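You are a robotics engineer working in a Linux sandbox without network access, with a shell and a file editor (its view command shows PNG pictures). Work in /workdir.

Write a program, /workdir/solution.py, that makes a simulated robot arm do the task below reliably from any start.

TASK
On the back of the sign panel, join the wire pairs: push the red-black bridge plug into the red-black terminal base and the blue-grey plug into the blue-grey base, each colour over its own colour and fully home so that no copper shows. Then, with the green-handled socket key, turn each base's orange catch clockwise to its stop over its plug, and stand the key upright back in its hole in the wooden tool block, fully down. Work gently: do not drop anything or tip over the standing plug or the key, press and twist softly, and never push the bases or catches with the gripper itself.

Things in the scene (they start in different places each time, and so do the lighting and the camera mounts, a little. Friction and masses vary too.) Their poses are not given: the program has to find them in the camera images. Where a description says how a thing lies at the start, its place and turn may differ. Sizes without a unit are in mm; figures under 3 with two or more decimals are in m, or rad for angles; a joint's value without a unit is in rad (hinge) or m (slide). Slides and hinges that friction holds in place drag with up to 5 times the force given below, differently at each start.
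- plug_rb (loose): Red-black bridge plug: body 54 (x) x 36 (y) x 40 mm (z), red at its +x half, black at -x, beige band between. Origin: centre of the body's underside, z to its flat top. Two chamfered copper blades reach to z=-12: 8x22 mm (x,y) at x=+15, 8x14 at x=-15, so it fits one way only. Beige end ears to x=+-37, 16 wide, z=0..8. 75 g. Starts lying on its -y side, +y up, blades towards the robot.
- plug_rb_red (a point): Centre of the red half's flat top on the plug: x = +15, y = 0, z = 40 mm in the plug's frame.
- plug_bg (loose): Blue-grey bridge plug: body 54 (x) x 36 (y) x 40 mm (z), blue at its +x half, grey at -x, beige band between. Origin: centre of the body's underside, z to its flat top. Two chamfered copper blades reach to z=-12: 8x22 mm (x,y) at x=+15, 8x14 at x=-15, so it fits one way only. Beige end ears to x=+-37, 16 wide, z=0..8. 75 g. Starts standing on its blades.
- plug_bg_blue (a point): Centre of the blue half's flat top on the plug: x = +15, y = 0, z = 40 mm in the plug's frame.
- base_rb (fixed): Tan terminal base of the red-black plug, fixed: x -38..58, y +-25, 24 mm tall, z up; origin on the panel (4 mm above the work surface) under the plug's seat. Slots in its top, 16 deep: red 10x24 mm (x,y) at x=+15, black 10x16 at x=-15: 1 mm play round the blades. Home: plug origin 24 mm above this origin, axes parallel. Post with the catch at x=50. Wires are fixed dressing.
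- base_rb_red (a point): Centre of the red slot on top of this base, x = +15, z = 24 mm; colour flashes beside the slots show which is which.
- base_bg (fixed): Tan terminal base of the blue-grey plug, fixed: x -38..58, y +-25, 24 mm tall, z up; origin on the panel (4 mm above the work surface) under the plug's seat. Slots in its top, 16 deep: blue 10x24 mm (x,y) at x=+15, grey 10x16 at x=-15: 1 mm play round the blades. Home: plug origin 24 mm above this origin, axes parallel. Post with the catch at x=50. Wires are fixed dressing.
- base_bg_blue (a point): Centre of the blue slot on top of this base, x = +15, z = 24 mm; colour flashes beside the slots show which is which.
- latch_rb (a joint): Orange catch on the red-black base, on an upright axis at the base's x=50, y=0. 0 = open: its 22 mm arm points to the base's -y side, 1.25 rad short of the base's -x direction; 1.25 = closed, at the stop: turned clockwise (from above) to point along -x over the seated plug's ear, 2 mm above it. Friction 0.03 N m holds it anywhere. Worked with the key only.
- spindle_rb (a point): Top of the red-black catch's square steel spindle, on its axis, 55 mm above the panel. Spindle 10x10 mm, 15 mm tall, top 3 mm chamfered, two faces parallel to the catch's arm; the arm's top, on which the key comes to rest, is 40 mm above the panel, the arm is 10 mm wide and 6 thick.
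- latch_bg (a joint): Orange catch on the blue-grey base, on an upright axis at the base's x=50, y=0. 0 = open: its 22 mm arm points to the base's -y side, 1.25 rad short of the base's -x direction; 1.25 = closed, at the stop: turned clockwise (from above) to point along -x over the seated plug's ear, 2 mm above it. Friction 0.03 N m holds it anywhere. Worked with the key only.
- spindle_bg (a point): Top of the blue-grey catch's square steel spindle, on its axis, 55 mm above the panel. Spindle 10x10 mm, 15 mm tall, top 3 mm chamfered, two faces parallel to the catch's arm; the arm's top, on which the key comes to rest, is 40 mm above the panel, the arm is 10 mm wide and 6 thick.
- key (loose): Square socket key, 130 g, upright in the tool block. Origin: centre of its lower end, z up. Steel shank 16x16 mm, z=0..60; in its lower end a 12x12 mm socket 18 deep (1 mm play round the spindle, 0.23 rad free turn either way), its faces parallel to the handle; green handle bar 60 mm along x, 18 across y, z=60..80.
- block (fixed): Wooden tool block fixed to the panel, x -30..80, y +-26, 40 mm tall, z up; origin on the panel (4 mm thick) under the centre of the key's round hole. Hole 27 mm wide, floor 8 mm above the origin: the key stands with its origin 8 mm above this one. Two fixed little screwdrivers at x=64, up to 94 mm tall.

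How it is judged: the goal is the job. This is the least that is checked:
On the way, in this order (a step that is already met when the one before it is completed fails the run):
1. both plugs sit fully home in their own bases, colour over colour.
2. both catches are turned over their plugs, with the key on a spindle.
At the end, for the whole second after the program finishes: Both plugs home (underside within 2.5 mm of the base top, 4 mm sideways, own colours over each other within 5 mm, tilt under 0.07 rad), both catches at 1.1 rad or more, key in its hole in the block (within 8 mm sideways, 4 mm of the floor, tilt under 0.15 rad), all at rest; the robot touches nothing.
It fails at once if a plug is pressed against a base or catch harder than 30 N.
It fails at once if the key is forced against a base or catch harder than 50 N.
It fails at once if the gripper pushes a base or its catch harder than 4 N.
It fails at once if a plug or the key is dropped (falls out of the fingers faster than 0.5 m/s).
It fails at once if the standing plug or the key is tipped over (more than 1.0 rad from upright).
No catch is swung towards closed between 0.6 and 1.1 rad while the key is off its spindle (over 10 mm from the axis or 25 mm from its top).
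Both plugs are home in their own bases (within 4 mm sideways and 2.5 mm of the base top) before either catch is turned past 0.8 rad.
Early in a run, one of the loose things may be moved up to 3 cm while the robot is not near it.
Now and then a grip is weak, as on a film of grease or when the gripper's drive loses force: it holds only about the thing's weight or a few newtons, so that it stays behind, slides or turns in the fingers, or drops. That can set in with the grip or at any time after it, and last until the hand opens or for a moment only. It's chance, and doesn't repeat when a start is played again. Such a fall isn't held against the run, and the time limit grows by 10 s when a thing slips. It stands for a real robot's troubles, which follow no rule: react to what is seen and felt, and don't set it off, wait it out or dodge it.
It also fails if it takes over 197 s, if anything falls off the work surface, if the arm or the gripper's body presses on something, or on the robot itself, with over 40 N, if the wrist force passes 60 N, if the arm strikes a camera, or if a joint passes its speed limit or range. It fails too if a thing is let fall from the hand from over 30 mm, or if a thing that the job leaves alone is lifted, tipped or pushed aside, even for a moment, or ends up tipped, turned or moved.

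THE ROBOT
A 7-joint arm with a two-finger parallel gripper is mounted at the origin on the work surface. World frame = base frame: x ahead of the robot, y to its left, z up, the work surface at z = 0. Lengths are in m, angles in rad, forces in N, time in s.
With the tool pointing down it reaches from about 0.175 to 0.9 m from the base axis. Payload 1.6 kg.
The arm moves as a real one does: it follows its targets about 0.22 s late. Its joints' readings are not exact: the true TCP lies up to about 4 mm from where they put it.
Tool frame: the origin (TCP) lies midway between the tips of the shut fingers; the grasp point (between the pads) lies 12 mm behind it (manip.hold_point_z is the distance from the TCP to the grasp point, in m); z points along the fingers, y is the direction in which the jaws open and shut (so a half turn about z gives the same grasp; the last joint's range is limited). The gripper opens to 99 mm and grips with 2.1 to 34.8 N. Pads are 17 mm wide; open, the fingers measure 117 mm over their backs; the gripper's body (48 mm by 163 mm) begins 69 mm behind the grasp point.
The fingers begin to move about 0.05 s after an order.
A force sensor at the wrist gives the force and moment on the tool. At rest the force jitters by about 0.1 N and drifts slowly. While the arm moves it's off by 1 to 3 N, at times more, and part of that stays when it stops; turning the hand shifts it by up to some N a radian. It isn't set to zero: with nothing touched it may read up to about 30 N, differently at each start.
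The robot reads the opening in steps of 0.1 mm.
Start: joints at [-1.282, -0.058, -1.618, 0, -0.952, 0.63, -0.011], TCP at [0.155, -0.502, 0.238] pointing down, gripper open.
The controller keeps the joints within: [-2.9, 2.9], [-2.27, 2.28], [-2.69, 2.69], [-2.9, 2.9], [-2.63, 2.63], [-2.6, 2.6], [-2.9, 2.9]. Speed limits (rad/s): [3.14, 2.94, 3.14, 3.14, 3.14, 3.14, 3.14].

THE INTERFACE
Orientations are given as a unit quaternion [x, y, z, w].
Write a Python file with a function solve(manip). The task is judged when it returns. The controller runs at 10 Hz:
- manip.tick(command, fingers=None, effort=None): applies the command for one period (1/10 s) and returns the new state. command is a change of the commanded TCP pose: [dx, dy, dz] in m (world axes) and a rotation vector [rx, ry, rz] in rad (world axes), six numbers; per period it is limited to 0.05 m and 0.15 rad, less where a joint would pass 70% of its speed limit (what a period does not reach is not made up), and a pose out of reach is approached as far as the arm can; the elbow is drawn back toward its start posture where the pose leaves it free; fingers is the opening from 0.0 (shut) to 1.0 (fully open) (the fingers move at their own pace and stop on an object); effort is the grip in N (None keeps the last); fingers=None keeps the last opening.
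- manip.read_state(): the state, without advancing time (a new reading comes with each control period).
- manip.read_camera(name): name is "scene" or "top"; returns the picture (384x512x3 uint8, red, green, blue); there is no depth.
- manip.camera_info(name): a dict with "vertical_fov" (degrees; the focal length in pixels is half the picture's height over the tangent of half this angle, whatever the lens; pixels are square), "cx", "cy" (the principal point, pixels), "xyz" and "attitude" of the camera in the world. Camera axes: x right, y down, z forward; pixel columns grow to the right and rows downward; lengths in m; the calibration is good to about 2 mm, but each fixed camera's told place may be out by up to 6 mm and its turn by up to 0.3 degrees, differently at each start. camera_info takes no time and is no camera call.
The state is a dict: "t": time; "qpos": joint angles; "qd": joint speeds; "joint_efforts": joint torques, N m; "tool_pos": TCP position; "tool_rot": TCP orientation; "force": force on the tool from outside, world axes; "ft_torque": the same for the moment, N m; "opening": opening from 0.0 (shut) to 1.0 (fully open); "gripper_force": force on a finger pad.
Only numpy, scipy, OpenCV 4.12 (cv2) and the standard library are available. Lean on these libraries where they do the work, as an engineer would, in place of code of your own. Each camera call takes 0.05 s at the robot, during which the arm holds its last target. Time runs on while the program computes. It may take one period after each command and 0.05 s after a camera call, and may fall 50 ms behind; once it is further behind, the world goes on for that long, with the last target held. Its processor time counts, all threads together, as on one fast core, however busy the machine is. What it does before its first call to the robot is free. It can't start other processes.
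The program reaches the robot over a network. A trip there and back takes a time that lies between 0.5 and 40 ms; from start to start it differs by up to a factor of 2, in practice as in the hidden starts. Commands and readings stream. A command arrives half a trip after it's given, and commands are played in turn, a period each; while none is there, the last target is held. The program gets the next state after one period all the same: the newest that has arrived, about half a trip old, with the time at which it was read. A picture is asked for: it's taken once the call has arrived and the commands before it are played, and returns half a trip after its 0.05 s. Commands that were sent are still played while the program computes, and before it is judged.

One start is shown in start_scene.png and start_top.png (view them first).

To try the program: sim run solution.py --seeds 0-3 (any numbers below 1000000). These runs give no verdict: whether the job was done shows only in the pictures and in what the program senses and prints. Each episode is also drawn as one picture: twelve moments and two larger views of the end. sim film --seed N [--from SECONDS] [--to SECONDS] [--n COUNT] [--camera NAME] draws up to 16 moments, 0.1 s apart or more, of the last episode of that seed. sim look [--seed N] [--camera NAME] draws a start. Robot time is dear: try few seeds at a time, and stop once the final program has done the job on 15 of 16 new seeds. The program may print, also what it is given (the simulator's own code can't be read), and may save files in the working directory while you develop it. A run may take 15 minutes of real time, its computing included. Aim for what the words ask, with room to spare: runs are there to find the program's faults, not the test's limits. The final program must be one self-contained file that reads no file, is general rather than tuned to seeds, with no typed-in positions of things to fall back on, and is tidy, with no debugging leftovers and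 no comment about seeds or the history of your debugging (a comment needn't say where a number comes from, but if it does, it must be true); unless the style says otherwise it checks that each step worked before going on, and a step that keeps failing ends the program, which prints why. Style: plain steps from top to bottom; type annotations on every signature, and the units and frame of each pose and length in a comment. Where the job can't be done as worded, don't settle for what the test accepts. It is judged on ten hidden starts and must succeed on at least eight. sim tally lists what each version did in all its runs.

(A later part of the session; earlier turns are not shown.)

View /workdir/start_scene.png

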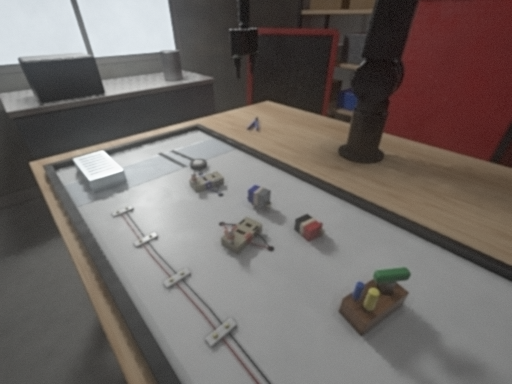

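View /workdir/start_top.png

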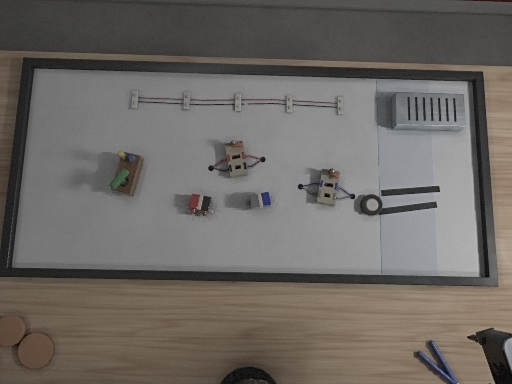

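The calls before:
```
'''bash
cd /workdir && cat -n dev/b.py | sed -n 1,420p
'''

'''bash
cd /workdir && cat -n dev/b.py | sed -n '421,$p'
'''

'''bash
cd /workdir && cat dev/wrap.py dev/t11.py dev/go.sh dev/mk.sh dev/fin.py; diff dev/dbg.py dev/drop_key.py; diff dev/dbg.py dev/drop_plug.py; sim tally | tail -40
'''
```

```text
     1	
     2	
     3	def green_only(view: View) -> View:
     4	    """A view in which green things are dark and grey or wooden ones vanish."""
     5	    grey = 1 - 3 * view.image @ np.float32([-0.36, 1.0, -0.64])
     6	    camera = Camera(view.camera.focal, view.camera.centre, view.camera.pos, view.camera.rot, 1.9)
     7	    return View(camera, np.dstack([grey] * 3), view.hidden)
     8	
     9	
    10	# ---------------------------------------------------------------- the robot
    11	
    12	MAX_GAP = 0.099  # m
    13	GRIP = 33.0  # N
    14	CRUISE = 0.14  # m, world: a TCP height that clears everything on the panel
    15	
    16	
    17	class Robot:
    18	    """Moves the hand, watching the wrist force and the grip, and takes pictures."""
    19	
    20	    def __init__(self, manip: Any) -> None:
    21	        self.manip = manip
    22	        self.state = manip.read_state()
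    23	        self.rest = np.array(self.state["qpos"])
    24	        self.sent = self.tool()  # the pose that the controller has been sent to
    25	        self.hand = hand_of(self.sent)
    26	        self.gap, self.grip = MAX_GAP, GRIP
    27	        self.held_width: float | None = None  # m
    28	        self.picked_at = self.hand  # the hand at the latest grip
    29	        self.zero = self.wrench()  # what the force sensor reads with nothing touched
    30	        self.cameras = {}
    31	        for name, blur in (("top", 0.3), ("scene", 0.9)):
    32	            info = manip.camera_info(name)
    33	            self.cameras[name] = Camera(192 / np.tan(np.radians(info["vertical_fov"]) / 2),
    34	                                        np.array([info["cx"], info["cy"]]), np.array(info["xyz"]),
    35	                                        Rotation.from_quat(info["attitude"]).as_matrix(), blur)
    36	
    37	    def tool(self) -> Array:
    38	        """The tool's pose as read."""
    39	        m = pose(self.state["tool_pos"])
    40	        m[:3, :3] = Rotation.from_quat(self.state["tool_rot"]).as_matrix()
    41	        return m
    42	
    43	    def opening(self) -> float:
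    44	        """The gap between the pads as read (m)."""
    45	        return self.state["opening"] * MAX_GAP
    46	
    47	    def wrench(self) -> Array:
    48	        """Force (N) and moment (N m) on the tool, world axes, not zeroed."""
    49	        return np.r_[self.state["force"], self.state["ft_torque"]]
    50	
    51	    def step(self, hand: Array) -> None:
    52	        """Command a hand for one period."""
    53	        goal = tool_pose(hand)
    54	        shift = goal[:3, 3] - self.sent[:3, 3]
    55	        turn = Rotation.from_matrix(goal[:3, :3] @ self.sent[:3, :3].T).as_rotvec()
    56	        shift *= 0.049 / max(0.049, np.linalg.norm(shift))
    57	        turn *= 0.149 / max(0.149, np.linalg.norm(turn))
    58	        self.state = self.manip.tick(np.r_[shift, turn], self.gap / MAX_GAP, self.grip)
    59	        self.sent[:3, 3] += shift
    60	        self.sent[:3, :3] = Rotation.from_rotvec(turn).as_matrix() @ self.sent[:3, :3]
    61	        self.hand = np.array(hand)
    62	        if self.held_width is not None and abs(self.opening() - self.held_width) > 0.0025:
    63	            self.held_width = None
    64	            raise StepFailed("it slipped in the fingers")
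    65	
    66	    def wait(self, periods: int) -> Array:
    67	        """Hold still; return the mean wrench meanwhile."""
    68	        readings = []
    69	        for _ in range(periods):
    70	            self.step(self.hand)
    71	            readings.append(self.wrench())
    72	        return np.mean(readings, 0)
    73	
    74	    def tare(self) -> None:
    75	        """Zero the force sensor; the hand must be still and touch nothing."""
    76	        self.zero = self.wait(3)
    77	
    78	    def load(self) -> Array:
    79	        """Force (N) and moment (N m) from what the hand touches, world axes."""
    80	        return self.wrench() - self.zero
    81	
    82	    def settle(self) -> None:
    83	        """Wait until the free hand has arrived, making up for commands that were cut short."""
    84	        for period in range(40):
    85	            self.step(self.hand)
    86	            tool, goal = self.tool(), tool_pose(self.hand)
    87	            off = np.linalg.norm(tool[:3, 3] - goal[:3, 3]) + 0.1 * np.abs(tool - goal)[:3, :3].max()
    88	            if off < 0.0007:
    89	                return
    90	            if period % 10 == 9:
    91	                self.sent = tool
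    92	        raise StepFailed("the arm does not reach its target")
    93	
    94	    def move(self, hand: Vector, speed: float = 0.3, settle: bool = True) -> None:
    95	        """Move smoothly through free space at a mean speed (m/s); back off if something is hit."""
    96	        start, way = self.hand, hand - self.hand
    97	        limit = 7 + np.linalg.norm(self.load()[:3])
    98	        joints = np.array([inverse(start + way * share, self.rest) for share in np.linspace(0, 1, 6)])
    99	        swing = 5 * np.nan_to_num(np.abs(np.diff(joints, axis=0)), nan=0.6).max()
   100	        seconds = max(np.linalg.norm(way[:3]) / speed, np.linalg.norm(way[3:]) / 0.9, swing / 1.1,
   101	                      np.sqrt(np.linalg.norm(way[:3]) / 0.25))
   102	        for share in (1 - np.cos(np.linspace(0, np.pi, int(10 * seconds) + 2)[1:])) / 2:
   103	            self.step(start + way * share)
   104	            force = self.load()[:3]
   105	            if np.linalg.norm(force) > limit:
   106	                self.step(np.r_[self.state["tool_pos"] + 0.002 * force / np.linalg.norm(force), self.hand[3:]])
   107	                self.wait(4)
   108	                raise StepFailed("the hand met something on its way")
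   109	        if settle:
   110	            self.settle()
   111	
   112	    def rise(self, z: float, settle: bool = False) -> None:
   113	        """Go straight up to at least height z (m, world)."""
   114	        if z > self.hand[2] + 0.001:
   115	            self.move(np.r_[self.hand[:2], z, self.hand[3:]], 0.15, settle)
   116	
   117	    def travel(self, hand: Array, z: float = CRUISE, settle: bool = True) -> None:
   118	        """Rise to height z (m, world) and cross over to above a hand."""
   119	        self.rise(z)
   120	        self.move(np.r_[hand[:2], max(z, hand[2]), hand[3:]], settle=settle)
   121	
   122	    def close(self, width: float) -> None:
   123	        """Grip a thing of the given width (m), softly first so that it lines up with the pads."""
   124	        self.gap, self.grip = max(0.0, width - 0.02), 5.0
   125	        for _ in range(15):
   126	            before = self.opening()
   127	            self.wait(1)
   128	            if abs(self.opening() - before) < 0.0002 and self.opening() < width + 0.005:
   129	                break
   130	        self.grip = GRIP
   131	        self.wait(3)
   132	        if abs(self.opening() - width) > 0.0025:
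   133	            raise StepFailed(f"the fingers closed to {self.opening() * 1000:.1f} mm, not {width * 1000:.0f}")
   134	        self.held_width, self.picked_at = self.opening(), self.hand
   135	
   136	    def open(self, gap: float) -> None:
   137	        """Open the fingers to a gap (m)."""
   138	        self.held_width, self.gap = None, gap
   139	        for _ in range(15):
   140	            self.wait(1)
   141	            if abs(self.opening() - gap) < 0.002:
   142	                break
   143	
   144	    def view(self, name: str) -> View:
   145	        """A picture with the lighting divided out and the hand masked."""
   146	        camera, hidden = self.cameras[name], np.zeros((384, 512), np.uint8)
   147	        for _, corners in hand_shape(self.opening()):
   148	            hidden |= camera.outline(apply(self.tool(), corners))
   149	        return View(camera, level(self.manip.read_camera(name)), hidden)
   150	
   151	
   152	def hand_of(tool: Array) -> Array:
   153	    """The hand for a tool pose whose jaw axis is level."""
   154	    yaw = np.arctan2(-tool[0, 1], tool[1, 1])
   155	    return np.r_[tool[:3, 3], yaw, np.arctan2(tool[:2, 2] @ (np.cos(yaw), np.sin(yaw)), -tool[2, 2])]
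   156	
   157	
   158	def raised(hand: Array, dz: float) -> Array:
   159	    """The hand dz (m) higher."""
   160	    return hand + (0, 0, dz, 0, 0)
   161	
   162	
   163	def nearest_turn(yaw: float, wanted: float, period: float) -> float:
   164	    """The angle yaw + n * period closest to wanted (rad)."""
   165	    return yaw + period * round((wanted - yaw) / period)
   166	
   167	
   168	# ---------------------------------------------------------------- what is where
   169	
   170	
   171	@dataclass
   172	class Pair:
   173	    """A plug and its base."""
   174	    name: str
   175	    colours: tuple[str, str]  # of the +x half and the -x half
   176	    base: Array = field(default_factory=pose)
   177	    plug: Array = field(default_factory=pose)  # where it was last seen or left
   178	    catch: float = 0.0  # rad from open, as far as is known
   179	
   180	    def seat(self) -> Array:
   181	        """The plug's pose when it is home."""
   182	        return self.base @ pose((0, 0, 0.024))
   183	
   184	    def is_home(self) -> bool:
   185	        offset = np.linalg.inv(self.seat()) @ self.plug
   186	        return bool(np.linalg.norm(offset[:3, 3]) < 0.005 and np.abs(offset[:3, :3] - np.eye(3)).max() < 0.15)
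   187	
   188	    def key_seat(self) -> Array:
   189	        """The key's pose when it is down on the spindle, midway in its play."""
   190	        return self.base @ pose(np.add(SPINDLE, (0, 0, 0.040)), CATCH_STOP - self.catch)
   191	
   192	
   193	@dataclass
   194	class World:
   195	    pairs: list[Pair]
   196	    panel: float = 0.004  # m, world: height of the panel's face
   197	    block: Array = field(default_factory=pose)
   198	    key: Array = field(default_factory=pose)
   199	    tape: Array | None = None
   200	
   201	    def resting(self, rest: tuple[float, float]) -> Array:
   202	        """Pose over the world's origin of a thing that rests on the panel in the given way."""
   203	        return pose((0, 0, self.panel + rest[0]), roll=rest[1])
   204	
   205	    def key_home(self) -> Array:
   206	        """The key's pose in the block, but for its turn."""
   207	        return self.block @ pose((0, 0, 0.008))
   208	
   209	    def obstacles(self, without: Array | None = None) -> Array:
   210	        """Points (m, world) all over the things on the panel, but for the one at pose without."""
   211	        wires = [box("", (-20, 20), (-75, 75), (0, 10))]
   212	        bodies = [(BLOCK, self.block), (KEY, self.key), (TAPE, self.tape)]
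   213	        for pair in self.pairs:
   214	            bodies += [(base_shape(*pair.colours) + wires, pair.base), (plug_shape(*pair.colours), pair.plug)]
   215	        points = []
   216	        for shape, at in bodies:
   217	            if at is not None and at is not without:
   218	                for _, c in shape:
   219	                    sides = c[[4, 2, 1]] - c[0]
   220	                    shares = [np.linspace(0, 1, 2 + int(length / 0.012)) for length in np.linalg.norm(sides, axis=1)]
   221	                    points.append(apply(at, c[0] + np.stack(np.meshgrid(*shares), -1).reshape(-1, 3) @ sides))
   222	        return np.vstack(points)
   223	
   224	
   225	def clearance(shape: Shape, at: Array, points: Array) -> float:
   226	    """Least distance (m) from the upright boxes of a shape at a pose to points (m, world)."""
   227	    local = apply(np.linalg.inv(at), points[np.linalg.norm(points - at[:3, 3], axis=1) < 0.35])
   228	    gaps = [np.maximum(c.min(0) - local, local - c.max(0)).max(1).min(initial=1.0) for _, c in shape]
   229	    return float(min(gaps))
   230	
   231	
   232	def crossing_height(world: World, start: Array, goal: Array, hang: float, without: Array) -> float:
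   233	    """TCP height (m, world) at which a load hanging hang (m) below it clears the way between hands."""
   234	    points, way = world.obstacles(without), goal[:2] - start[:2]
   235	    along = np.clip((points[:, :2] - start[:2]) @ way / max(way @ way, 1e-6), 0, 1)
   236	    aside = np.linalg.norm(points[:, :2] - start[:2] - along[:, None] * way, axis=1)
   237	    return max(points[aside < 0.06, 2].max(initial=world.panel) + hang + 0.025,
   238	               points[aside < 0.11, 2].max(initial=world.panel) - 0.04)
   239	
   240	
   241	def reachable(robot: Robot, hand: Array) -> bool:
   242	    """Whether a hand leaves the joints some room and keeps the arm off the scene camera."""
   243	    q = inverse(hand, robot.rest)
   244	    if not (np.abs(q) < JOINT_LIMITS - 0.1).all():
   245	        return False
   246	    return np.linalg.norm(forward(q)[0] - robot.cameras["scene"].pos, axis=1).min() > 0.17
   247	
   248	
   249	def find_fixtures(view: View, world: World) -> None:
   250	    """Find the bases, the block with its key and the roll of tape in a top view of the whole panel."""
   251	    flat = world.resting((0.0, 0.0))
   252	    found = find(view, base_shape("grey", "grey"), "tan", flat, 14, 4, 32)
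   253	    found = found[:1] + [f for f in found if np.linalg.norm((f[2] - found[0][2])[:2, 3]) > 0.06]
   254	    if len(found) < 2 or found[1][0] < 0.4:
   255	        raise StepFailed("the two bases are not both in the picture")
   256	    bases = sorted((at for _, _, at in found[:2]), key=lambda at: flash_redness(view, at))
   257	    for pair, at in zip(sorted(world.pairs, key=lambda p: p.colours[0] == "red"), bases):
   258	        pair.base, _ = fit_level(view, (base_shape(*pair.colours), at))
   259	    with_handle = BLOCK + [box("green", (-20, 20), (-9, 9), (68, 88))]
   260	    score, _, at = find(view, with_handle, "green", flat, 5, 1)[0]
   261	    if score < 0.35:
   262	        raise StepFailed("the tool block is not in the picture")
   263	    world.block, _ = fit_level(view, (with_handle, at))
   264	    world.key = world.key_home()
   265	    score, _, at = find(view, TAPE, "black", flat, 20, 8, 1)[0]
   266	    world.tape = at if score > 0.52 else None
   267	
   268	
   269	def sight_fingers(robot: Robot, name: str, empty: Array) -> tuple[str, Array, Array] | None:
   270	    """(camera, TCP in m in the world, its pixel), if the fingers stand out from the empty picture."""
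   271	    camera, tool, shape = robot.cameras[name], robot.tool(), finger_shape(robot.opening())
   272	    image = (np.float32(robot.manip.read_camera(name)).mean(2) + 10) / (np.float32(empty).mean(2) + 10)
   273	    view = View(camera, np.dstack([image] * 3), np.zeros(image.shape, np.uint8))
   274	    across = camera.rot[:, :2] * ((tool[:3, 3] - camera.pos) @ camera.rot[:, 2]) / camera.focal  # m a px
   275	    rough = shifted(tool, across @ match(view, (shape, tool), 8)[1])
   276	    for _, corners in (hand_shape(0)[0], box("", (-9, 9), (-40, 40), (-80, -36))):
   277	        view.hidden |= camera.outline(apply(rough, corners))
   278	    x, quality = fit(view, shape, lambda x: shifted(rough, across @ x), (0.4, 0.4))
   279	    print('finger', name, round(quality, 2), (rough[:3, 3] + across @ x - tool[:3, 3]).round(4))  #DBG
   280	    return (name, tool[:3, 3], camera.project(rough[:3, 3] + across @ x)) if quality > 0.7 else None
   281	
   282	
   283	def feel_panel(robot: Robot, world: World) -> None:
   284	    """Measure the panel's height with the fingertips, at a free spot near the robot."""
   285	    points, shape = world.obstacles(), hand_shape(robot.gap)
   286	    hands = [np.array([x, y, world.panel, 0, 0])
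   287	             for x, y in product(np.arange(0.42, 0.76, 0.04), np.arange(-0.28, 0.3, 0.04))]
   288	    hand = max(hands, key=lambda h: min(clearance(shape, tool_pose(h), points), 0.05)
   289	               - 0.02 * np.linalg.norm(h[:2] - (0.5, 0.1)))
   290	    robot.travel(hand, settle=False)
   291	    robot.move(raised(hand, 0.007), 0.15)
   292	    robot.tare()
   293	    while robot.load()[2] < 1.5:
   294	        if robot.hand[2] < hand[2] - 0.008:
   295	            raise StepFailed("the panel is not felt where it should be")
   296	        robot.step(raised(robot.hand, -0.0004))
   297	    world.panel = robot.state["tool_pos"][2]
   298	    robot.step(raised(robot.hand, 0.002))
   299	    robot.wait(3)
   300	
   301	
   302	def survey(robot: Robot, world: World) -> None:
   303	    """Find everything, and correct the cameras so that they agree with the arm and with each other."""
   304	    empty = {name: robot.manip.read_camera(name) for name in robot.cameras}
   305	    views = {name: View(robot.cameras[name], level(empty[name]), np.zeros((384, 512), np.uint8)) for name in empty}
   306	    find_fixtures(views["top"], world)
   307	    for pair in world.pairs:
   308	        rest = world.resting(PLUG_RESTS[pair.colours[0] == "red"])  # the red-black plug starts on its side
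   309	        pair.plug = find(views["top"], plug_shape(*pair.colours), pair.colours[0], rest, 6, 2)[0][2]
   310	
   311	    # Both cameras see the fingers when the hand leans forward over the far side of the panel.
   312	    sightings = []
   313	    robot.gap = 0.04
   314	    for y in (-0.28, 0.0, 0.26):
   315	        robot.move(np.array([0.70, y, CRUISE, np.arctan2(y, 0.70), 0.9]))
   316	        sightings += [sight_fingers(robot, name, empty[name]) for name in empty]
   317	    assumed = world.panel
   318	    feel_panel(robot, world)
   319	    sightings.append(sight_fingers(robot, "scene", empty["scene"]))
   320	    sightings = [sighting for sighting in sightings if sighting is not None]
   321	    if sum(name == "top" for name, _, _ in sightings) < 2:
   322	        raise StepFailed("the top camera does not show the fingers")
   323	
   324	    # The bases' tops tie the scene camera to the top camera.
   325	    top, scene, ties = robot.cameras["top"], robot.cameras["scene"], []
   326	    for pair in world.pairs:
   327	        shape, centre = base_shape(*pair.colours), pair.seat()[:3, 3]
   328	        shift = match(views["scene"], (shape, pair.base), 8)[1]
   329	        rough = shifted(pair.base, scene.on_plane(scene.project(centre) + shift, centre[2]) - centre)
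   330	        at, quality = fit_level(views["scene"], (shape, rough))
   331	        print('tie', quality, (at - pair.base)[:2, 3], yaw_of(at) - yaw_of(pair.base))  #DBG
   332	        if quality > 0.4:
   333	            ties.append((top.project(centre), scene.project(apply(at, (0, 0, 0.024)))))
   334	
   335	    def cameras(x: Array) -> dict[str, Camera]:
   336	        """x counts in units of 3 mm and 3 mrad, the size of the errors to expect."""
   337	        return {"top": top.corrected(0.003 * x[:6]), "scene": scene.corrected(0.003 * x[6:])}
   338	
   339	    def errors(x: Array) -> Array:
   340	        new = cameras(x)
   341	        pixels = [new[name].project(point) - pixel for name, point, pixel in sightings]
   342	        pixels += [new["scene"].project(new["top"].on_plane(a, world.panel + 0.024)) - b for a, b in ties]
   343	        return np.r_[np.ravel(pixels) / 0.2, x]
   344	
   345	    result = least_squares(errors, np.zeros(12), loss="soft_l1")
   346	    print('calib', world.panel, result.fun.round(1))  #DBG
   347	    robot.cameras = cameras(result.x)
   348	
   349	    def carry_over(at: Array) -> Array:
   350	        """A pose from the uncorrected top camera, as the corrected one places it."""
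   351	        pixels = top.project(apply(at, [(0, 0, 0.02), (0.02, 0, 0.02)]))
   352	        z = apply(at, (0, 0, 0.02))[2] + world.panel - assumed
   353	        origin, ahead = (robot.cameras["top"].on_plane(pixel, z) for pixel in pixels)
   354	        turn = np.arctan2(*(ahead - origin)[1::-1]) - yaw_of(at)
   355	        return shifted(at, origin - apply(at, (0, 0, 0.02)), turn)
   356	
   357	    world.block, world.key = carry_over(world.block), carry_over(world.key)
   358	    world.tape = None if world.tape is None else carry_over(world.tape)
   359	    for pair in world.pairs:
   360	        pair.base, pair.plug = carry_over(pair.base), carry_over(pair.plug)
   361	
   362	
   363	def look(robot: Robot) -> tuple[View, View]:
   364	    """Draw the empty hand back from over the panel; return the top and scene views."""
   365	    robot.rise(CRUISE)
   366	    y = np.clip(0.6 * robot.hand[1], -0.2, 0.2)
   367	    robot.move(np.array([0.24, y, CRUISE, np.clip(robot.hand[3], -1.2, 1.2), 0]), settle=False)
   368	    robot.wait(3)
   369	    return robot.view("top"), robot.view("scene")
   370	
   371	
   372	def likeliest(top: View, scene: View, shape: Shape, poses: list[Array], expected: Array | None) -> Array:
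   373	    """The pose that suits both views best; one that rests like the expected pose gets a head start."""
   374	    def merit(at: Array) -> float:
   375	        alike = expected is not None and np.abs((at - expected)[2] / (1, 1, 1, 0.02)).max() < 0.3
   376	        print('  rest', at[2].round(3), at[:2, 3].round(4), round(yaw_of(at), 3), round(match(top, (shape, at), 0)[0], 2), round(match(scene, (shape, at), 1)[0], 2), alike)  #DBG
   377	        return 2 * match(top, (shape, at), 0)[0] + match(scene, (shape, at), 1)[0] + 0.3 * alike
   378	
   379	    return max(poses, key=merit)
   380	
   381	
   382	def locate_plug(top: View, scene: View, world: World, pair: Pair, lost: bool) -> None:
   383	    """Update a plug's pose, whichever way up it rests, on the panel or on or in a base."""
   384	    shape, colour = plug_shape(*pair.colours), pair.colours[0]
   385	    rests = [world.resting(rest) for rest in PLUG_RESTS]
   386	    score, pixel, rough = find(top, shape, colour, rests[0], 6, 3)[0]
   387	    if score < 0.5:
   388	        raise StepFailed(f"the {pair.name} plug is not to be seen")
   389	    under = None
   390	    for other in world.pairs:
   391	        x, y, _ = apply(np.linalg.inv(other.base), rough[:3, 3])
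   392	        if -0.05 < x < 0.07 and abs(y) < 0.04:
   393	            under = base_shape(*other.colours, other.catch), other.base
   394	            rests += [shifted(rest, (0, 0, 0.024)) for rest in rests] + [world.resting((0.024, 0.0))]
   395	    poses = [fit_level(top, (shape, scan(top, shape, colour, pixel, rest, 6, 24)[1]), under)[0] for rest in rests]
   396	    at = likeliest(top, scene, shape, poses, None if lost else pair.plug)
   397	    # A bright side face can pass for part of the top, so the fit is tried from all round.
   398	    starts = [shifted(at, (x, y, 0)) for x, y in ((0, 0), (0.004, 0), (-0.004, 0), (0, 0.004), (0, -0.004))]
   399	    print('  rest first fit', at[:2, 3].round(4))  #DBG
   400	    pair.plug, _ = max((fit_level(top, (shape, start), under) for start in starts), key=lambda result: result[1])
   401	    print(pair.name, pair.plug[2].round(3), pair.plug[:2, 3].round(4), 'from seat', (np.linalg.inv(pair.seat()) @ pair.plug)[:3, 3].round(4), round(yaw_of(pair.plug) - yaw_of(pair.base), 3))  #DBG
   402	
   403	
   404	def locate_key(top: View, scene: View, world: World) -> None:
   405	    """Update the key's pose: in the block, on a spindle, or standing or lying on the panel."""
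   406	    green = green_only(top)
   407	    pixel = spots(top, "green", 5, 1)[0]
   408	
   409	    def handle_at(rest: Array) -> Array:
   410	        score, at = scan(green, HANDLE, "black", pixel, rest, 10, 36)
   411	        if score < 0.5:
   412	            raise StepFailed("the key is not to be seen")
   413	        return fit_level(green, (HANDLE, at))[0]
   414	
   415	    for seat in [world.key_home()] + [pair.key_seat() for pair in world.pairs]:
   416	        at = handle_at(pose((0, 0, seat[2, 3])))
   417	        print('key', (at - seat)[:3, 3].round(4), round(yaw_of(at), 3))  #DBG
   418	        if np.linalg.norm((at - seat)[:2, 3]) < 0.012:
   419	            world.key = shifted(at, (seat - at)[:3, 3] / 2)  # its play there is as small as the fit's error
   420	            return
```

```text
   421	    standing, lying = (handle_at(world.resting(rest)) for rest in KEY_RESTS)
   422	    other_way = lying @ pose((0, 0, 0.140), pitch=np.pi)
   423	    world.key = likeliest(top, scene, KEY, [standing, lying, other_way], None)
   424	
   425	
   426	def has_moved(before: View, now: View, body: Body) -> bool:
   427	    """Whether the colours of a body have shifted between two views of a camera, as far as it shows."""
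   428	    corners = apply(body[1], np.vstack([part for _, part in body[0]]))
   429	    window = now.camera.window(corners, 3)
   430	    shown = crop(1 - (before.hidden | now.hidden), window).ravel() > 0
   431	    old, new = ((crop(view.image, window) @ OPPONENT)[..., 1:].reshape(-1, 2)[shown] for view in (before, now))
   432	    likeness = (old * new).sum() / (np.linalg.norm(old) * np.linalg.norm(new) + 1e-9)
   433	    print('still', round(shown.mean(), 2), round(likeness, 3))  #DBG
   434	    return bool(shown.mean() > 0.6 and likeness < 0.8)
   435	
   436	
   437	# ---------------------------------------------------------------- handling
   438	
   439	PLUG_HOLD = 0.018  # m, the TCP's height in the plug's frame when it is held from above
   440	KEY_HOLD = 0.056  # m, the same for the key
   441	
   442	
   443	def over(at: Array, height: float, yaw: float) -> Array:
   444	    """The upright hand at a height (m) above a pose's origin, turned to yaw (rad, world)."""
   445	    return np.r_[at[:3, 3] + (0, 0, height), yaw, 0]
   446	
   447	
   448	def grasp(robot: Robot, hand: Array, width: float, body: Body, seen: View | None) -> None:
   449	    """Grip a body, width (m) wide between the pads, unless it has moved since the scene view seen."""
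   450	    robot.gap = width + 0.016
   451	    robot.travel(hand, max(CRUISE, hand[2] + 0.04), settle=False)
   452	    robot.wait(2)
   453	    if seen is not None and has_moved(seen, robot.view("scene"), body):
   454	        raise StepFailed("it has moved since it was seen")
   455	    robot.move(raised(hand, 0.035), 0.2, settle=False)
   456	    robot.move(hand, 0.05)
   457	    robot.tare()
   458	    robot.close(width)
   459	
   460	
   461	def let_go(robot: Robot) -> None:
   462	    """Open the fingers a little and lift them straight off."""
   463	    robot.open(min(robot.opening() + 0.016, MAX_GAP))
   464	    robot.move(raised(robot.hand, 0.04), 0.08, settle=False)
   465	
   466	
   467	def yield_to(force: Array, slack: float = 0.4) -> Array:
   468	    """Sideways shift (m, world x and y) for one period that gives way to a force over slack (N, world)."""
   469	    aside = force[:2] * max(0.0, 1 - slack / max(np.linalg.norm(force[:2]), 1e-6))
   470	    return np.clip(aside * 0.00008, -0.0004, 0.0004)
   471	
   472	
   473	def press_down(robot: Robot, levels: Vector) -> tuple[float, bool]:
   474	    """Lower the hand, slowly at the TCP heights (m, world) where it may touch, following any chamfer.
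   475	
   476	    Returns the TCP's height and whether it met a firm stop, rather than none or one that gave way.
   477	    In contact the target stays a short lead below the hand, which bounds the stiff arm's force.
   478	    """
   479	    pressed, lead = [], 0.0  # heights since the contact began, and the lead (m)
   480	    while robot.hand[2] > min(levels) - 0.008:
   481	        force, z = robot.load()[:3], robot.state["tool_pos"][2]
   482	        if force[2] > (0.8 if pressed else 1.2):
   483	            lead = np.clip(lead + 0.00002 * (6.0 - force[2]), 0.0001, 0.001) if pressed else 0.0003
   484	            pressed.append(z)
   485	            if len(pressed) > 6 and pressed[-6] - z < 0.00012 and force[2] > 3.0:
   486	                return z, True
   487	            if pressed[0] - z > 0.0055 or len(pressed) > 60:
   488	                break
   489	            target = z - lead
   490	        else:
   491	            pressed = []
   492	            slow = any(-0.0045 < robot.hand[2] - height < 0.002 for height in levels)
   493	            target = robot.hand[2] - (0.0004 if slow else 0.001)
   494	        robot.step(np.r_[robot.hand[:2] + yield_to(force), target, robot.hand[3:]])
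   495	    return robot.state["tool_pos"][2], False
   496	
   497	
   498	def relax(robot: Robot) -> None:
   499	    """Take the load off the wrist, so that nothing jumps when the fingers open."""
   500	    for _ in range(10):
   501	        force = robot.load()
   502	        z = robot.state["tool_pos"][2] + np.clip(0.00012 * force[2], 0, 0.0006)
   503	        robot.step(np.r_[robot.hand[:2] + yield_to(force), z, robot.hand[3:]])
   504	        if force[2] < 1.5:
   505	            break
   506	
   507	
   508	def lift_out(robot: Robot, depth: float) -> None:
   509	    """Draw the load slowly out of a fit depth (m) deep, giving way to its walls."""
   510	    for period in range(int(depth / 0.002) + 4):
   511	        robot.step(robot.hand + np.r_[yield_to(robot.load(), 0.6), min(0.0005 * (period + 1), 0.002), 0, 0])
   512	
   513	
   514	def is_caught(robot: Robot) -> bool:
   515	    """Feel along the jaw axis whether the load is walled in on both sides; if so, centre it."""
   516	    start, axis = raised(robot.hand, 0.0004), np.r_[robot.tool()[:2, 1], 0, 0, 0]
   517	    walls = []
   518	    for side in (1, -1):
   519	        for reach in np.arange(0, 0.009, 0.0005):
   520	            robot.step(start + side * reach * axis)
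   521	            if -side * robot.load()[:2] @ axis[:2] > 1.5:
   522	                walls.append(side * reach)
   523	                break
   524	        robot.step(start)
   525	        robot.wait(2)
   526	    print('caught', walls)  #DBG
   527	    if len(walls) == 2:
   528	        robot.step(raised(start, -0.0004) + np.mean(walls) * axis)
   529	        robot.wait(2)
   530	    return len(walls) == 2
   531	
   532	
   533	def insert(robot: Robot, goal: Array, depth: float) -> bool:
   534	    """Lower the load into a fit depth (m) deep, feeling round for it if need be.
   535	
   536	    Returns whether it stopped firmly at the hand goal; if not, it is in but has shifted in the fingers.
   537	    """
   538	    robot.move(raised(goal, depth + 0.02), 0.1)
   539	    robot.tare()
   540	    mouth = goal[2] + depth
   541	    # Offsets in mm along the pads, where the load's place is least sure, and along the jaw axis.
   542	    for offset in ((0, 0), (3.5, 0), (-3.5, 0), (7, 0), (-7, 0), (0, 2.5), (0, -2.5)):
   543	        if any(offset):
   544	            robot.move(np.r_[robot.hand[:2], mouth + 0.0025, robot.hand[3:]], 0.03, settle=False)
   545	            aside = tool_pose(goal)[:2, :2] @ offset / 1000
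   546	            robot.move(np.r_[goal[:2] + aside, robot.hand[2:]], 0.03, settle=False)
   547	            if np.linalg.norm((robot.wait(3) - robot.zero)[:2]) > 2.5:  # walled in: it hangs low and is in
   548	                robot.move(np.r_[goal[:2], robot.hand[2:]], 0.03, settle=False)
   549	                press_down(robot, (mouth,))
   550	                relax(robot)
   551	                return False
   552	        z, firm = press_down(robot, (mouth, goal[2]))
   553	        print('insert', firm, ((robot.state['tool_pos'] - goal[:3]) * 1000).round(2), robot.load().round(2), robot.state['t'])  #DBG
   554	        relax(robot)
   555	        if firm and z < goal[2] + 0.006:
   556	            return abs(z - goal[2]) < 0.0015
   557	        if firm and abs(z - mouth) < 0.001:
   558	            continue
   559	        if is_caught(robot):
   560	            if z > goal[2]:
   561	                z, firm = press_down(robot, (z, goal[2]))
   562	                print('again', firm, ((robot.state['tool_pos'] - goal[:3]) * 1000).round(2), robot.load().round(2), robot.state['t'])  #DBG
   563	                relax(robot)
   564	            return firm and abs(z - goal[2]) < 0.0015
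   565	        if not firm:
   566	            raise StepFailed("it gave way in the fingers")
   567	        mouth = max(mouth, z)
   568	    raise StepFailed("it does not go in")
   569	
   570	
   571	def set_down(robot: Robot, hand: Array) -> None:
   572	    """Lower the load until it stands on the panel, at about the given hand, and let go."""
   573	    robot.move(raised(hand, 0.018), 0.1)
   574	    robot.tare()
   575	    z, firm = press_down(robot, (hand[2],))
   576	    print('set down', firm, round(z - hand[2], 4), robot.load().round(2), robot.state['t'])  #DBG
   577	    relax(robot)
   578	    let_go(robot)
   579	    if not firm or abs(z - hand[2]) > 0.004:
   580	        raise StepFailed("it had shifted in the fingers when it was set down")
   581	
   582	
   583	def roll_up(robot: Robot, world: World, body: Body, centre: Vector, width: float,
   584	            rests: Sequence[tuple[float, float]], seen: View | None) -> Array:
   585	    """Give a lying thing a quarter turn towards upright with a leaning hand; return its new pose.
   586	
   587	    It is held at centre (m, thing frame) across its x axis, where it is width (m) wide.
   588	    """
   589	    shape, at = body
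   590	    points, hand_bounds = world.obstacles(at), hand_shape(width + 0.016)
   591	    upside_down = at[2, 2] < -0.5
   592	    up, new_up = np.array([0, 0, 1.0]), at[:3, 1] if upside_down else at[:3, 2]
   593	    tcp = apply(at, centre) - 0.003 * up
   594	    tcp[2] = max(tcp[2], world.panel + 0.010)
   595	
   596	    # Ways to pick it up, each with the places and turns in which it might be set down.
   597	    plans = []
   598	    for lean, side in product(np.radians((45, 35, 55, 27, 63)), (1, -1)):
   599	        pick = pose(tcp)
   600	        pick[:3, 1], pick[:3, 2] = side * at[:3, 0], -np.cos(lean) * up - np.sin(lean) * new_up
   601	        pick[:3, 0] = np.cross(pick[:3, 1], pick[:3, 2])
   602	        first = hand_of(pick)
   603	        if not (reachable(robot, first) and reachable(robot, raised(first, CRUISE - first[2]))):
   604	            continue
   605	        room = min(clearance(hand_bounds, pick, points), 0.015)
   606	        for turn, dx, dy in product(np.arange(-6, 7) * np.pi / 6, (0, 0.05, -0.04), (0, 0.05, -0.05)):
   607	            placed = shifted(world.resting(rests[1] if upside_down else rests[0]), (0, 0, 0), yaw_of(at) + turn)
   608	            placed[:2, 3] = tcp[:2] + (dx, dy) - apply(placed, centre)[:2]
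   609	            second = hand_of(placed @ np.linalg.inv(at) @ pick)
   610	            second[3] = first[3] + turn
   611	            effort = 0.003 * abs(turn) + 0.002 * abs(first[3]) + 0.02 * abs(lean - np.pi / 4) + 0.04 * np.hypot(dx, dy)
   612	            if placed[0, 3] > min(0.40, tcp[0] + 0.02):
   613	                plans.append((room - effort, first, second, placed))
   614	    best = None
   615	    for bound, first, second, placed in sorted(plans, key=lambda plan: -plan[0]):
   616	        if best is not None and bound < best[0]:
   617	            break
   618	        room = min(clearance(hand_bounds, tool_pose(second), points), clearance(shape, placed, points),
   619	                   clearance(hand_shape(0.052), placed @ pose(centre, pitch=np.pi), points), 0.015)
   620	        if best is None or bound + room - 0.015 > best[0]:
   621	            if reachable(robot, second) and reachable(robot, (first + second) / 2):
   622	                best = (bound + room - 0.015, first, second, placed)
   623	    if best is None:
   624	        raise StepFailed("the arm cannot reach it with a leaning hand")
   625	    _, first, second, placed = best
   626	    print('roll', round(best[0], 4), first.round(3), second.round(3), robot.state['t'])  #DBG
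   627	
   628	    grasp(robot, first, width, body, seen)
   629	    robot.travel(second, crossing_height(world, first, second, centre[2] + 0.02, at), settle=False)
   630	    set_down(robot, second)
   631	    return placed
   632	
   633	
   634	def press_home(robot: Robot, pair: Pair) -> bool:
   635	    """Press on a plug's top with the shut fingertips; return whether it is as low as when home."""
   636	    top = over(pair.seat(), 0.040, robot.hand[3])
   637	    robot.rise(top[2] + 0.03, settle=True)
   638	    robot.open(0.0)
   639	    robot.move(raised(top, 0.016), 0.1)
   640	    robot.tare()
   641	    z, _ = press_down(robot, (top[2] + 0.012, top[2]))
   642	    print('press home', round(z - top[2], 4))  #DBG
   643	    relax(robot)
   644	    robot.rise(top[2] + 0.03)
   645	    return abs(z - top[2]) < 0.0015
   646	
   647	
   648	def plan_carry(robot: Robot, start: Array, goal: Array) -> tuple[Array, Array] | None:
   649	    """The hands that take an upright plug from one pose to another with the least turning, if any do."""
   650	    plans = []
   651	    for half, first_lap, second_lap in product((0, np.pi), (-2, 2), (-2, 2)):
   652	        first = over(start, PLUG_HOLD, nearest_turn(yaw_of(start) + half, first_lap, 2 * np.pi))
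   653	        second = over(goal, PLUG_HOLD, nearest_turn(yaw_of(goal) + half, second_lap, 2 * np.pi))
   654	        if reachable(robot, first) and reachable(robot, second):
   655	            plans.append((first, second))
   656	    return min(plans, key=lambda p: abs(p[0][3] - robot.hand[3]) + abs(p[1][3] - p[0][3]), default=None)
   657	
   658	
   659	def turn_plug(robot: Robot, world: World, pair: Pair, seen: View | None) -> None:
   660	    """Turn a standing plug where it is, so that the wrist's range will do for the way to its base."""
   661	    points = world.obstacles(pair.plug)
   662	    turned = [shifted(pair.plug, (0, 0, 0), turn) for turn in (1.0, -1.0, 1.5, -1.5, 2.0, -2.0)]
   663	    turned = [at for at in turned if plan_carry(robot, pair.plug, at) and plan_carry(robot, at, pair.seat())]
   664	    if not turned:
   665	        raise StepFailed("the arm cannot reach it from above")
   666	    at = max(turned, key=lambda at: min(clearance(hand_shape(0.052), tool_pose(over(at, PLUG_HOLD, yaw_of(at))), points),
   667	                                        clearance(plug_shape(*pair.colours), at, points), 0.01))
   668	    first, second = plan_carry(robot, pair.plug, at)
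   669	    grasp(robot, first, 0.036, (plug_shape(*pair.colours), pair.plug), seen)
   670	    robot.travel(second, crossing_height(world, first, second, PLUG_HOLD + 0.012, pair.plug), settle=False)
   671	    set_down(robot, second)
   672	    pair.plug = at
   673	
   674	
   675	def plug_in(robot: Robot, world: World, pair: Pair, seen: View | None) -> bool:
   676	    """Carry an upright plug to its base and push it in; return whether it was felt to be home."""
   677	    first, second = plan_carry(robot, pair.plug, pair.seat())
   678	    grasp(robot, first, 0.036, (plug_shape(*pair.colours), pair.plug), seen)
   679	    robot.travel(second, crossing_height(world, first, second, PLUG_HOLD + 0.012, pair.plug), settle=False)
   680	    firm = insert(robot, second, 0.012)
   681	    let_go(robot)
   682	    pair.plug = pair.seat()
   683	    return firm
   684	
   685	
   686	def seat_plug(robot: Robot, world: World, pair: Pair, views: tuple[View, View]) -> tuple[View, View]:
   687	    """Get a plug home, however it lies in the given views; return views taken afterwards."""
   688	    failures, felt_home, lost = 0, False, False
   689	    for _ in range(9):
   690	        locate_plug(*views, world, pair, lost)
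   691	        if pair.is_home() and felt_home:
   692	            return views
   693	        seen = views[1] if failures < 2 else None
   694	        try:
   695	            lost = False
   696	            if pair.is_home():
   697	                robot.travel(over(pair.seat(), 0.07, robot.hand[3]), settle=False)
   698	                felt_home = press_home(robot, pair)
   699	                if not felt_home:
   700	                    pair.plug = shifted(pair.seat(), (0, 0, 0.012))
   701	            elif pair.plug[2, 2] < 0.5:
   702	                body = plug_shape(*pair.colours), pair.plug
   703	                pair.plug = roll_up(robot, world, body, (0, 0, 0.02), 0.054, PLUG_RESTS, seen)
   704	            elif plan_carry(robot, pair.plug, pair.seat()) is None:
   705	                turn_plug(robot, world, pair, seen)
   706	            else:
   707	                felt_home = plug_in(robot, world, pair, seen) or press_home(robot, pair)
   708	                lost = not felt_home
   709	        except StepFailed as failure:
   710	            print(f"The {pair.name} plug: {failure}. Looking again.")
   711	            failures, felt_home, lost = failures + 1, False, True
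   712	            put_back(robot, world, pair.plug)
   713	        views = look(robot)
   714	    raise StepFailed(f"the {pair.name} plug could not be brought home")
   715	
   716	
   717	def put_back(robot: Robot, world: World, at: Array) -> None:
   718	    """After a failure, empty the hand: a thing still held goes back to where it was picked up, at pose at."""
   719	    if robot.held_width is not None:
   720	        with suppress(StepFailed):
   721	            robot.travel(robot.picked_at, crossing_height(world, robot.hand, robot.picked_at, 0.06, at))
   722	            set_down(robot, robot.picked_at)
   723	    if robot.held_width is not None:
   724	        raise StepFailed("what the hand holds cannot be put down")
   725	    let_go(robot)
   726	
   727	
   728	def turn_catch(robot: Robot, pair: Pair) -> None:
   729	    """Turn the key on a spindle clockwise until the catch is felt at its stop, then ease it back."""
   730	    robot.step(raised(robot.hand, 0.001))  # off the catch's arm
   731	    robot.wait(3)
   732	    robot.tare()
   733	    square = nearest_turn(yaw_of(pair.key_seat()), robot.hand[3], np.pi / 2)
   734	    stop = square - (CATCH_STOP - pair.catch) - KEY_PLAY  # the hand's yaw there
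   735	    torques = []  # N m, from the last joint: the wrist sensor's zero wanders as the hand turns
   736	    while True:
   737	        to_go = nearest_turn(hand_of(robot.tool())[3], robot.hand[3], 2 * np.pi) - stop
   738	        pair.catch = float(np.clip(CATCH_STOP - to_go, pair.catch, CATCH_STOP - 0.15))
   739	        torques.append(robot.state["joint_efforts"][6])
   740	        over_free = torques[-1] - np.median(torques[:7])  # the key turns freely at first
   741	        over_drag = np.mean(torques[-2:]) - np.median(torques[-13:])
   742	        print('turn', round(robot.hand[3] - stop, 3), round(to_go, 3), round(torques[-1] - torques[0], 3), round(over_drag, 3), robot.load()[:3].round(1), round(robot.opening() * 1000, 1))  #DBG
   743	        if (to_go < 0.08 and over_drag > 0.03) or over_free > 0.23 or to_go < -0.2:
   744	            break
   745	        rate = np.clip(0.25 * (robot.hand[3] - stop - 0.03), 0.009, 0.045)
   746	        robot.step(robot.hand + np.r_[yield_to(robot.load(), 2.0), 0, -rate, 0])
   747	    print('stop', round(to_go, 3), 'drag', round(np.median(torques[-13:]) - np.median(torques[:7]), 3), 'peak', round(over_free, 3))  #DBG
   748	    for back in (0.1, 0.2, 0.25, 0.25, 0.25, 0.25):
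   749	        robot.step(np.r_[robot.hand[:3], stop + to_go + back, 0])
   750	    if to_go < -0.2:
   751	        pair.catch = 0.0
   752	        raise StepFailed("the catch's stop was not felt")
   753	    if to_go > 0.12:
   754	        raise StepFailed(f"the catch jammed {to_go:.2f} rad short of its stop")
   755	    pair.catch = CATCH_STOP
   756	
   757	
   758	def take_key(robot: Robot, world: World) -> None:
   759	    """Grip the upright key by its handle, turned so that the wrist has room to go clockwise."""
   760	    yaw = nearest_turn(yaw_of(world.key), min(0.9, np.arctan2(world.key[1, 3], world.key[0, 3]) + 1.1), np.pi)
   761	    grasp(robot, over(world.key, KEY_HOLD, yaw), 0.018, (KEY, world.key), None)
   762	
   763	
   764	def carry_key(robot: Robot, world: World, goal: Array) -> None:
   765	    """Draw the held key out of where it is and bring it over the hand goal."""
   766	    robot.tare()
   767	    lift_out(robot, max(world.panel + 0.040 - world.key[2, 3], 0.015))
   768	    robot.travel(goal, crossing_height(world, robot.hand, goal, KEY_HOLD, world.key), settle=False)
   769	
   770	
   771	def close_catch(robot: Robot, world: World, pair: Pair) -> None:
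   772	    """With the key in hand, put it on a base's spindle and close the catch."""
   773	    seat = pair.key_seat()
   774	    if np.linalg.norm((world.key - seat)[:3, 3]) > 0.008:
   775	        goal = over(seat, KEY_HOLD, nearest_turn(yaw_of(seat), np.clip(robot.hand[3], 0.1, 1.5), np.pi / 2))
   776	        carry_key(robot, world, goal)
   777	        firm = insert(robot, goal, 0.015)
   778	        world.key = seat
   779	        if not firm or np.linalg.norm(robot.hand[:2] - goal[:2]) > 0.0025:
   780	            robot.open(0.034)  # the spindle keeps it upright for a fresh, centred grip
   781	            robot.move(goal, 0.03)
   782	            robot.close(0.018)
   783	    turn_catch(robot, pair)
   784	
   785	
   786	def return_key(robot: Robot, world: World) -> None:
   787	    """Stand the held key in its hole and let go."""
   788	    goal = over(world.key_home(), KEY_HOLD, nearest_turn(yaw_of(world.block), np.clip(robot.hand[3], -1, 1), np.pi))
   789	    carry_key(robot, world, goal)
   790	    insert(robot, goal, 0.032)
   791	    let_go(robot)
   792	    world.key = pose(world.key_home()[:3, 3], goal[3])
   793	
   794	
   795	def close_catches(robot: Robot, world: World, views: tuple[View, View]) -> None:
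   796	    """Close both catches and leave the key in the block."""
   797	    for _ in range(8):
   798	        locate_key(*views, world)
   799	        to_do = [pair for pair in world.pairs if pair.catch < CATCH_STOP]
   800	        in_block = np.linalg.norm((world.key - world.key_home())[:3, 3]) < 0.007
   801	        if in_block and not to_do:
   802	            return
   803	        try:
   804	            if world.key[2, 2] < 0.5:
   805	                world.key = roll_up(robot, world, (KEY, world.key), (0, 0, 0.07), 0.060, KEY_RESTS, None)
   806	            else:
   807	                take_key(robot, world)
   808	                for pair in sorted(to_do, key=lambda p: np.linalg.norm((p.key_seat() - world.key)[:2, 3])):
   809	                    close_catch(robot, world, pair)
   810	                return_key(robot, world)
   811	        except StepFailed as failure:
   812	            print(f"The key: {failure}. Looking again.")
   813	            if robot.held_width is not None:
   814	                with suppress(StepFailed):
   815	                    return_key(robot, world)
   816	            if robot.held_width is not None:
   817	                raise StepFailed("the key does not go back into its hole") from failure
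   818	            let_go(robot)
   819	        views = look(robot)
   820	    raise StepFailed("the catches could not be closed and the key put back")
   821	
   822	
   823	def solve(manip: Any) -> None:
   824	    cv2.setNumThreads(1)
   825	    robot = Robot(manip)
   826	    world = World([Pair("blue-grey", ("blue", "grey")), Pair("red-black", ("red", "black"))])
   827	    try:
   828	        survey(robot, world)
   829	        views = look(robot)
   830	        locate_plug(*views, world, world.pairs[1], False)  # to keep clear of it meanwhile
   831	        for pair in world.pairs:
   832	            views = seat_plug(robot, world, pair, views)
   833	        close_catches(robot, world, views)
   834	    except StepFailed as failure:
   835	        print(f"Giving up: {failure}.")
   836	    else:
   837	        print("Done: both plugs are home, both catches are closed and the key is in its block.")
```

```text


_solve = solve
def solve(manip):
    import pickle, traceback, time
    class M:
        def __init__(s): s.log=[]; s.pics=[]; s.st=None
        def tick(s,c,f=None,e=None):
            s.st=manip.tick(c,f,e); s.log.append(dict(s.st,cmd=np.array(c),f=f,e=e)); return s.st
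        def read_state(s): s.st=manip.read_state(); return s.st
        def camera_info(s,n): return manip.camera_info(n)
        def read_camera(s,n):
            im=manip.read_camera(n); s.pics.append((n,s.st,im)); return im
    m=M(); keep={}
    sv=survey
    def survey2(r,w):
        sv(r,w); keep['cams']={k:dict(vars(c)) for k,c in r.cameras.items()}; keep['panel']=w.panel; keep['bases']=[p.base for p in w.pairs]; keep['plugs']=[p.plug for p in w.pairs];keep['block']=w.block
    globals()['survey']=survey2
    tag=int(manip.camera_info("top")["xyz"][2]*1e5); print('TAG',tag)
    try: _solve(m)
    except Exception: print(traceback.format_exc()[-700:], m.st['t'])
    finally: pickle.dump((m.log,m.pics,keep,{c:manip.camera_info(c) for c in('top','scene')}),open(f'data/run_{tag}.pkl','wb'))
import sys;sys.path.insert(0,'.')
from solution import *
import pickle
log,pics,keep,ci=pickle.load(open(f'data/run_{sys.argv[1]}.pkl','rb'));C={k:Camera(**v) for k,v in keep['cams'].items()}
V={};o=[];raw={}
for n in C: raw[n]=[p[2] for p in pics if p[0]==n and p[1]['t']>float(sys.argv[2])][0];V[n]=View(C[n],level(raw[n]),np.zeros((384,512),np.uint8))
W=World([Pair('a',('blue','grey'),keep['bases'][0]),Pair('b',('red','black'),keep['bases'][1])],keep['panel'],keep['block']);locate_key(V['top'],V['scene'],W);print(W.key.round(3))
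for n,c in C.items():
    p=c.project(apply(W.key,(0,0,.05))).astype(int);w=np.r_[p-40,80,80];z=np.uint8(np.clip(cv2.resize(crop(raw[n],w),None,fx=9,fy=9,interpolation=cv2.INTER_CUBIC)*1.3,0,255))
    for q in facing(c,(KEY,W.key))[0]: cv2.polylines(z,[np.int32((c.project(apply(W.key,q))-w[:2]+.5)*9)],True,(255,255,0))
    o.append(z)
cv2.imwrite('dev/z.png',np.hstack(o)[...,::-1])
cd /workdir; sim run dev/dbg.py --seeds $1 > dev/out_$1.txt; grep -vE "^ *(rest|turn|finger|tie|plans|-?[0-9]\.[0-9] +-?[0-9])" dev/out_$1.txt
cd /workdir; cat dev/a.py dev/b.py > dev/full.py; cat dev/full.py dev/wrap.py > dev/dbg.py; grep -v '#DBG' dev/full.py > solution.py
import sys,re;sys.path.insert(0,'dev')
from full import *
import pickle
txt=''.join(open(f).read() for f in sys.argv[1:]);o=[]
for seed,tag in zip(re.findall(r'^seed (\d+):',txt,re.M),re.findall(r'TAG (\d+)',txt)):
    try: log,pics,keep,ci=pickle.load(open(f'data/run_{tag}.pkl','rb'))
    except Exception: continue
    C={k:Camera(**v) for k,v in keep['cams'].items()};last={n:im for n,s,im in pics};row=[]
    g=(np.arange(200)-100+.5)/1700;X,Y=np.meshgrid(g,-g)
    for b in keep['bases']:
        p=np.float32(C['top'].project(apply(b,np.stack([X+.015,Y,X*0+.04],-1))));row.append(cv2.remap(last['top'],p[...,0],p[...,1],cv2.INTER_CUBIC))
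    for b in keep['bases']+[keep['block']]:
        p=np.clip(C['scene'].project(apply(b,(0.01,0,.04))).astype(int),25,(486,358));row.append(cv2.resize(crop(last['scene'],np.r_[p-25,50,50]),(200,200),interpolation=cv2.INTER_CUBIC))
    z=np.uint8(np.clip(np.hstack(row)*1.4,0,255));cv2.putText(z,seed,(3,20),0,.7,(255,255,0),2);o.append(z)
o+=[o[0]*0]*(len(o)%2)
cv2.imwrite('dev/z.png',np.vstack([np.hstack(o[i:i+2]) for i in range(0,len(o),2)])[...,::-1])
1229a1230,1233
>             held=abs(s.st['opening']*99-18)<2 and s.st['gripper_force']>10
>             s.run=getattr(s,'run',0)+(np.hypot(c[0],c[1]) if held else 0)
>             if s.run>0.09 and not hasattr(s,'n'): s.n=3; print('INJECT',s.st['t'],s.st['tool_pos'])
>             if getattr(s,'n',0)>0: s.n-=1; f=(18+8)/99
1229a1230,1233
>             held=abs(s.st['opening']*99-36)<2 and s.st['gripper_force']>10
>             s.run=getattr(s,'run',0)+(np.hypot(c[0],c[1]) if held else 0)
>             if s.run>0.09 and not hasattr(s,'n'): s.n=3; print('INJECT',s.st['t'],s.st['tool_pos'])
>             if getattr(s,'n',0)>0: s.n-=1; f=(36+8)/99
versions 1-2: 9 runs
version 3, dev/probe.py: 16 runs, on seeds 8-23; peak wrist force 0 N, highest fall 0 mm, largest shift of a thing to be left alone 0 mm
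version 4, dev/probe3.py: 2 runs, on seeds 0-1; peak wrist force 63 N, highest fall 0 mm, largest shift of a thing to be left alone 0 mm
version 5, dev/probe3.py: 2 runs, on seeds 0-1; peak wrist force 12 N, highest fall 0 mm, largest shift of a thing to be left alone 0 mm
version 6, dev/dbg.py: 1 runs, on seeds 0; peak wrist force 34 N, highest fall 0 mm, largest shift of a thing to be left alone 0 mm
version 7, dev/dbg.py: 1 runs, on seeds 0; peak wrist force 11 N, highest fall 0 mm, largest shift of a thing to be left alone 0 mm
version 8, dev/dbg.py: 1 runs, on seeds 0; peak wrist force 11 N, highest fall 4 mm, largest shift of a thing to be left alone 0 mm
version 9, dev/dbg.py: 4 runs, on seeds 1-4; peak wrist force 10 N, highest fall 0 mm, largest shift of a thing to be left alone 0 mm
version 10, dev/dbg.py: 4 runs, on seeds 2-3,5-6; peak wrist force 7 N, highest fall 0 mm, largest shift of a thing to be left alone 0 mm
version 11, dev/dbg.py: 4 runs, on seeds 5,7-9; peak wrist force 8 N, highest fall 0 mm, largest shift of a thing to be left alone 0 mm
version 12, dev/dbg.py: 4 runs, on seeds 7,10-12; peak wrist force 8 N, highest fall 0 mm, largest shift of a thing to be left alone 0 mm
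version 13, dev/drop_key.py: 1 runs, on seeds 10; peak wrist force 26 N, highest fall 84 mm, largest shift of a thing to be left alone 0 mm
version 14, dev/drop_plug.py: 1 runs, on seeds 1; peak wrist force 10 N, highest fall 53 mm, largest shift of a thing to be left alone 0 mm
The program as it stands hasn't run.
```

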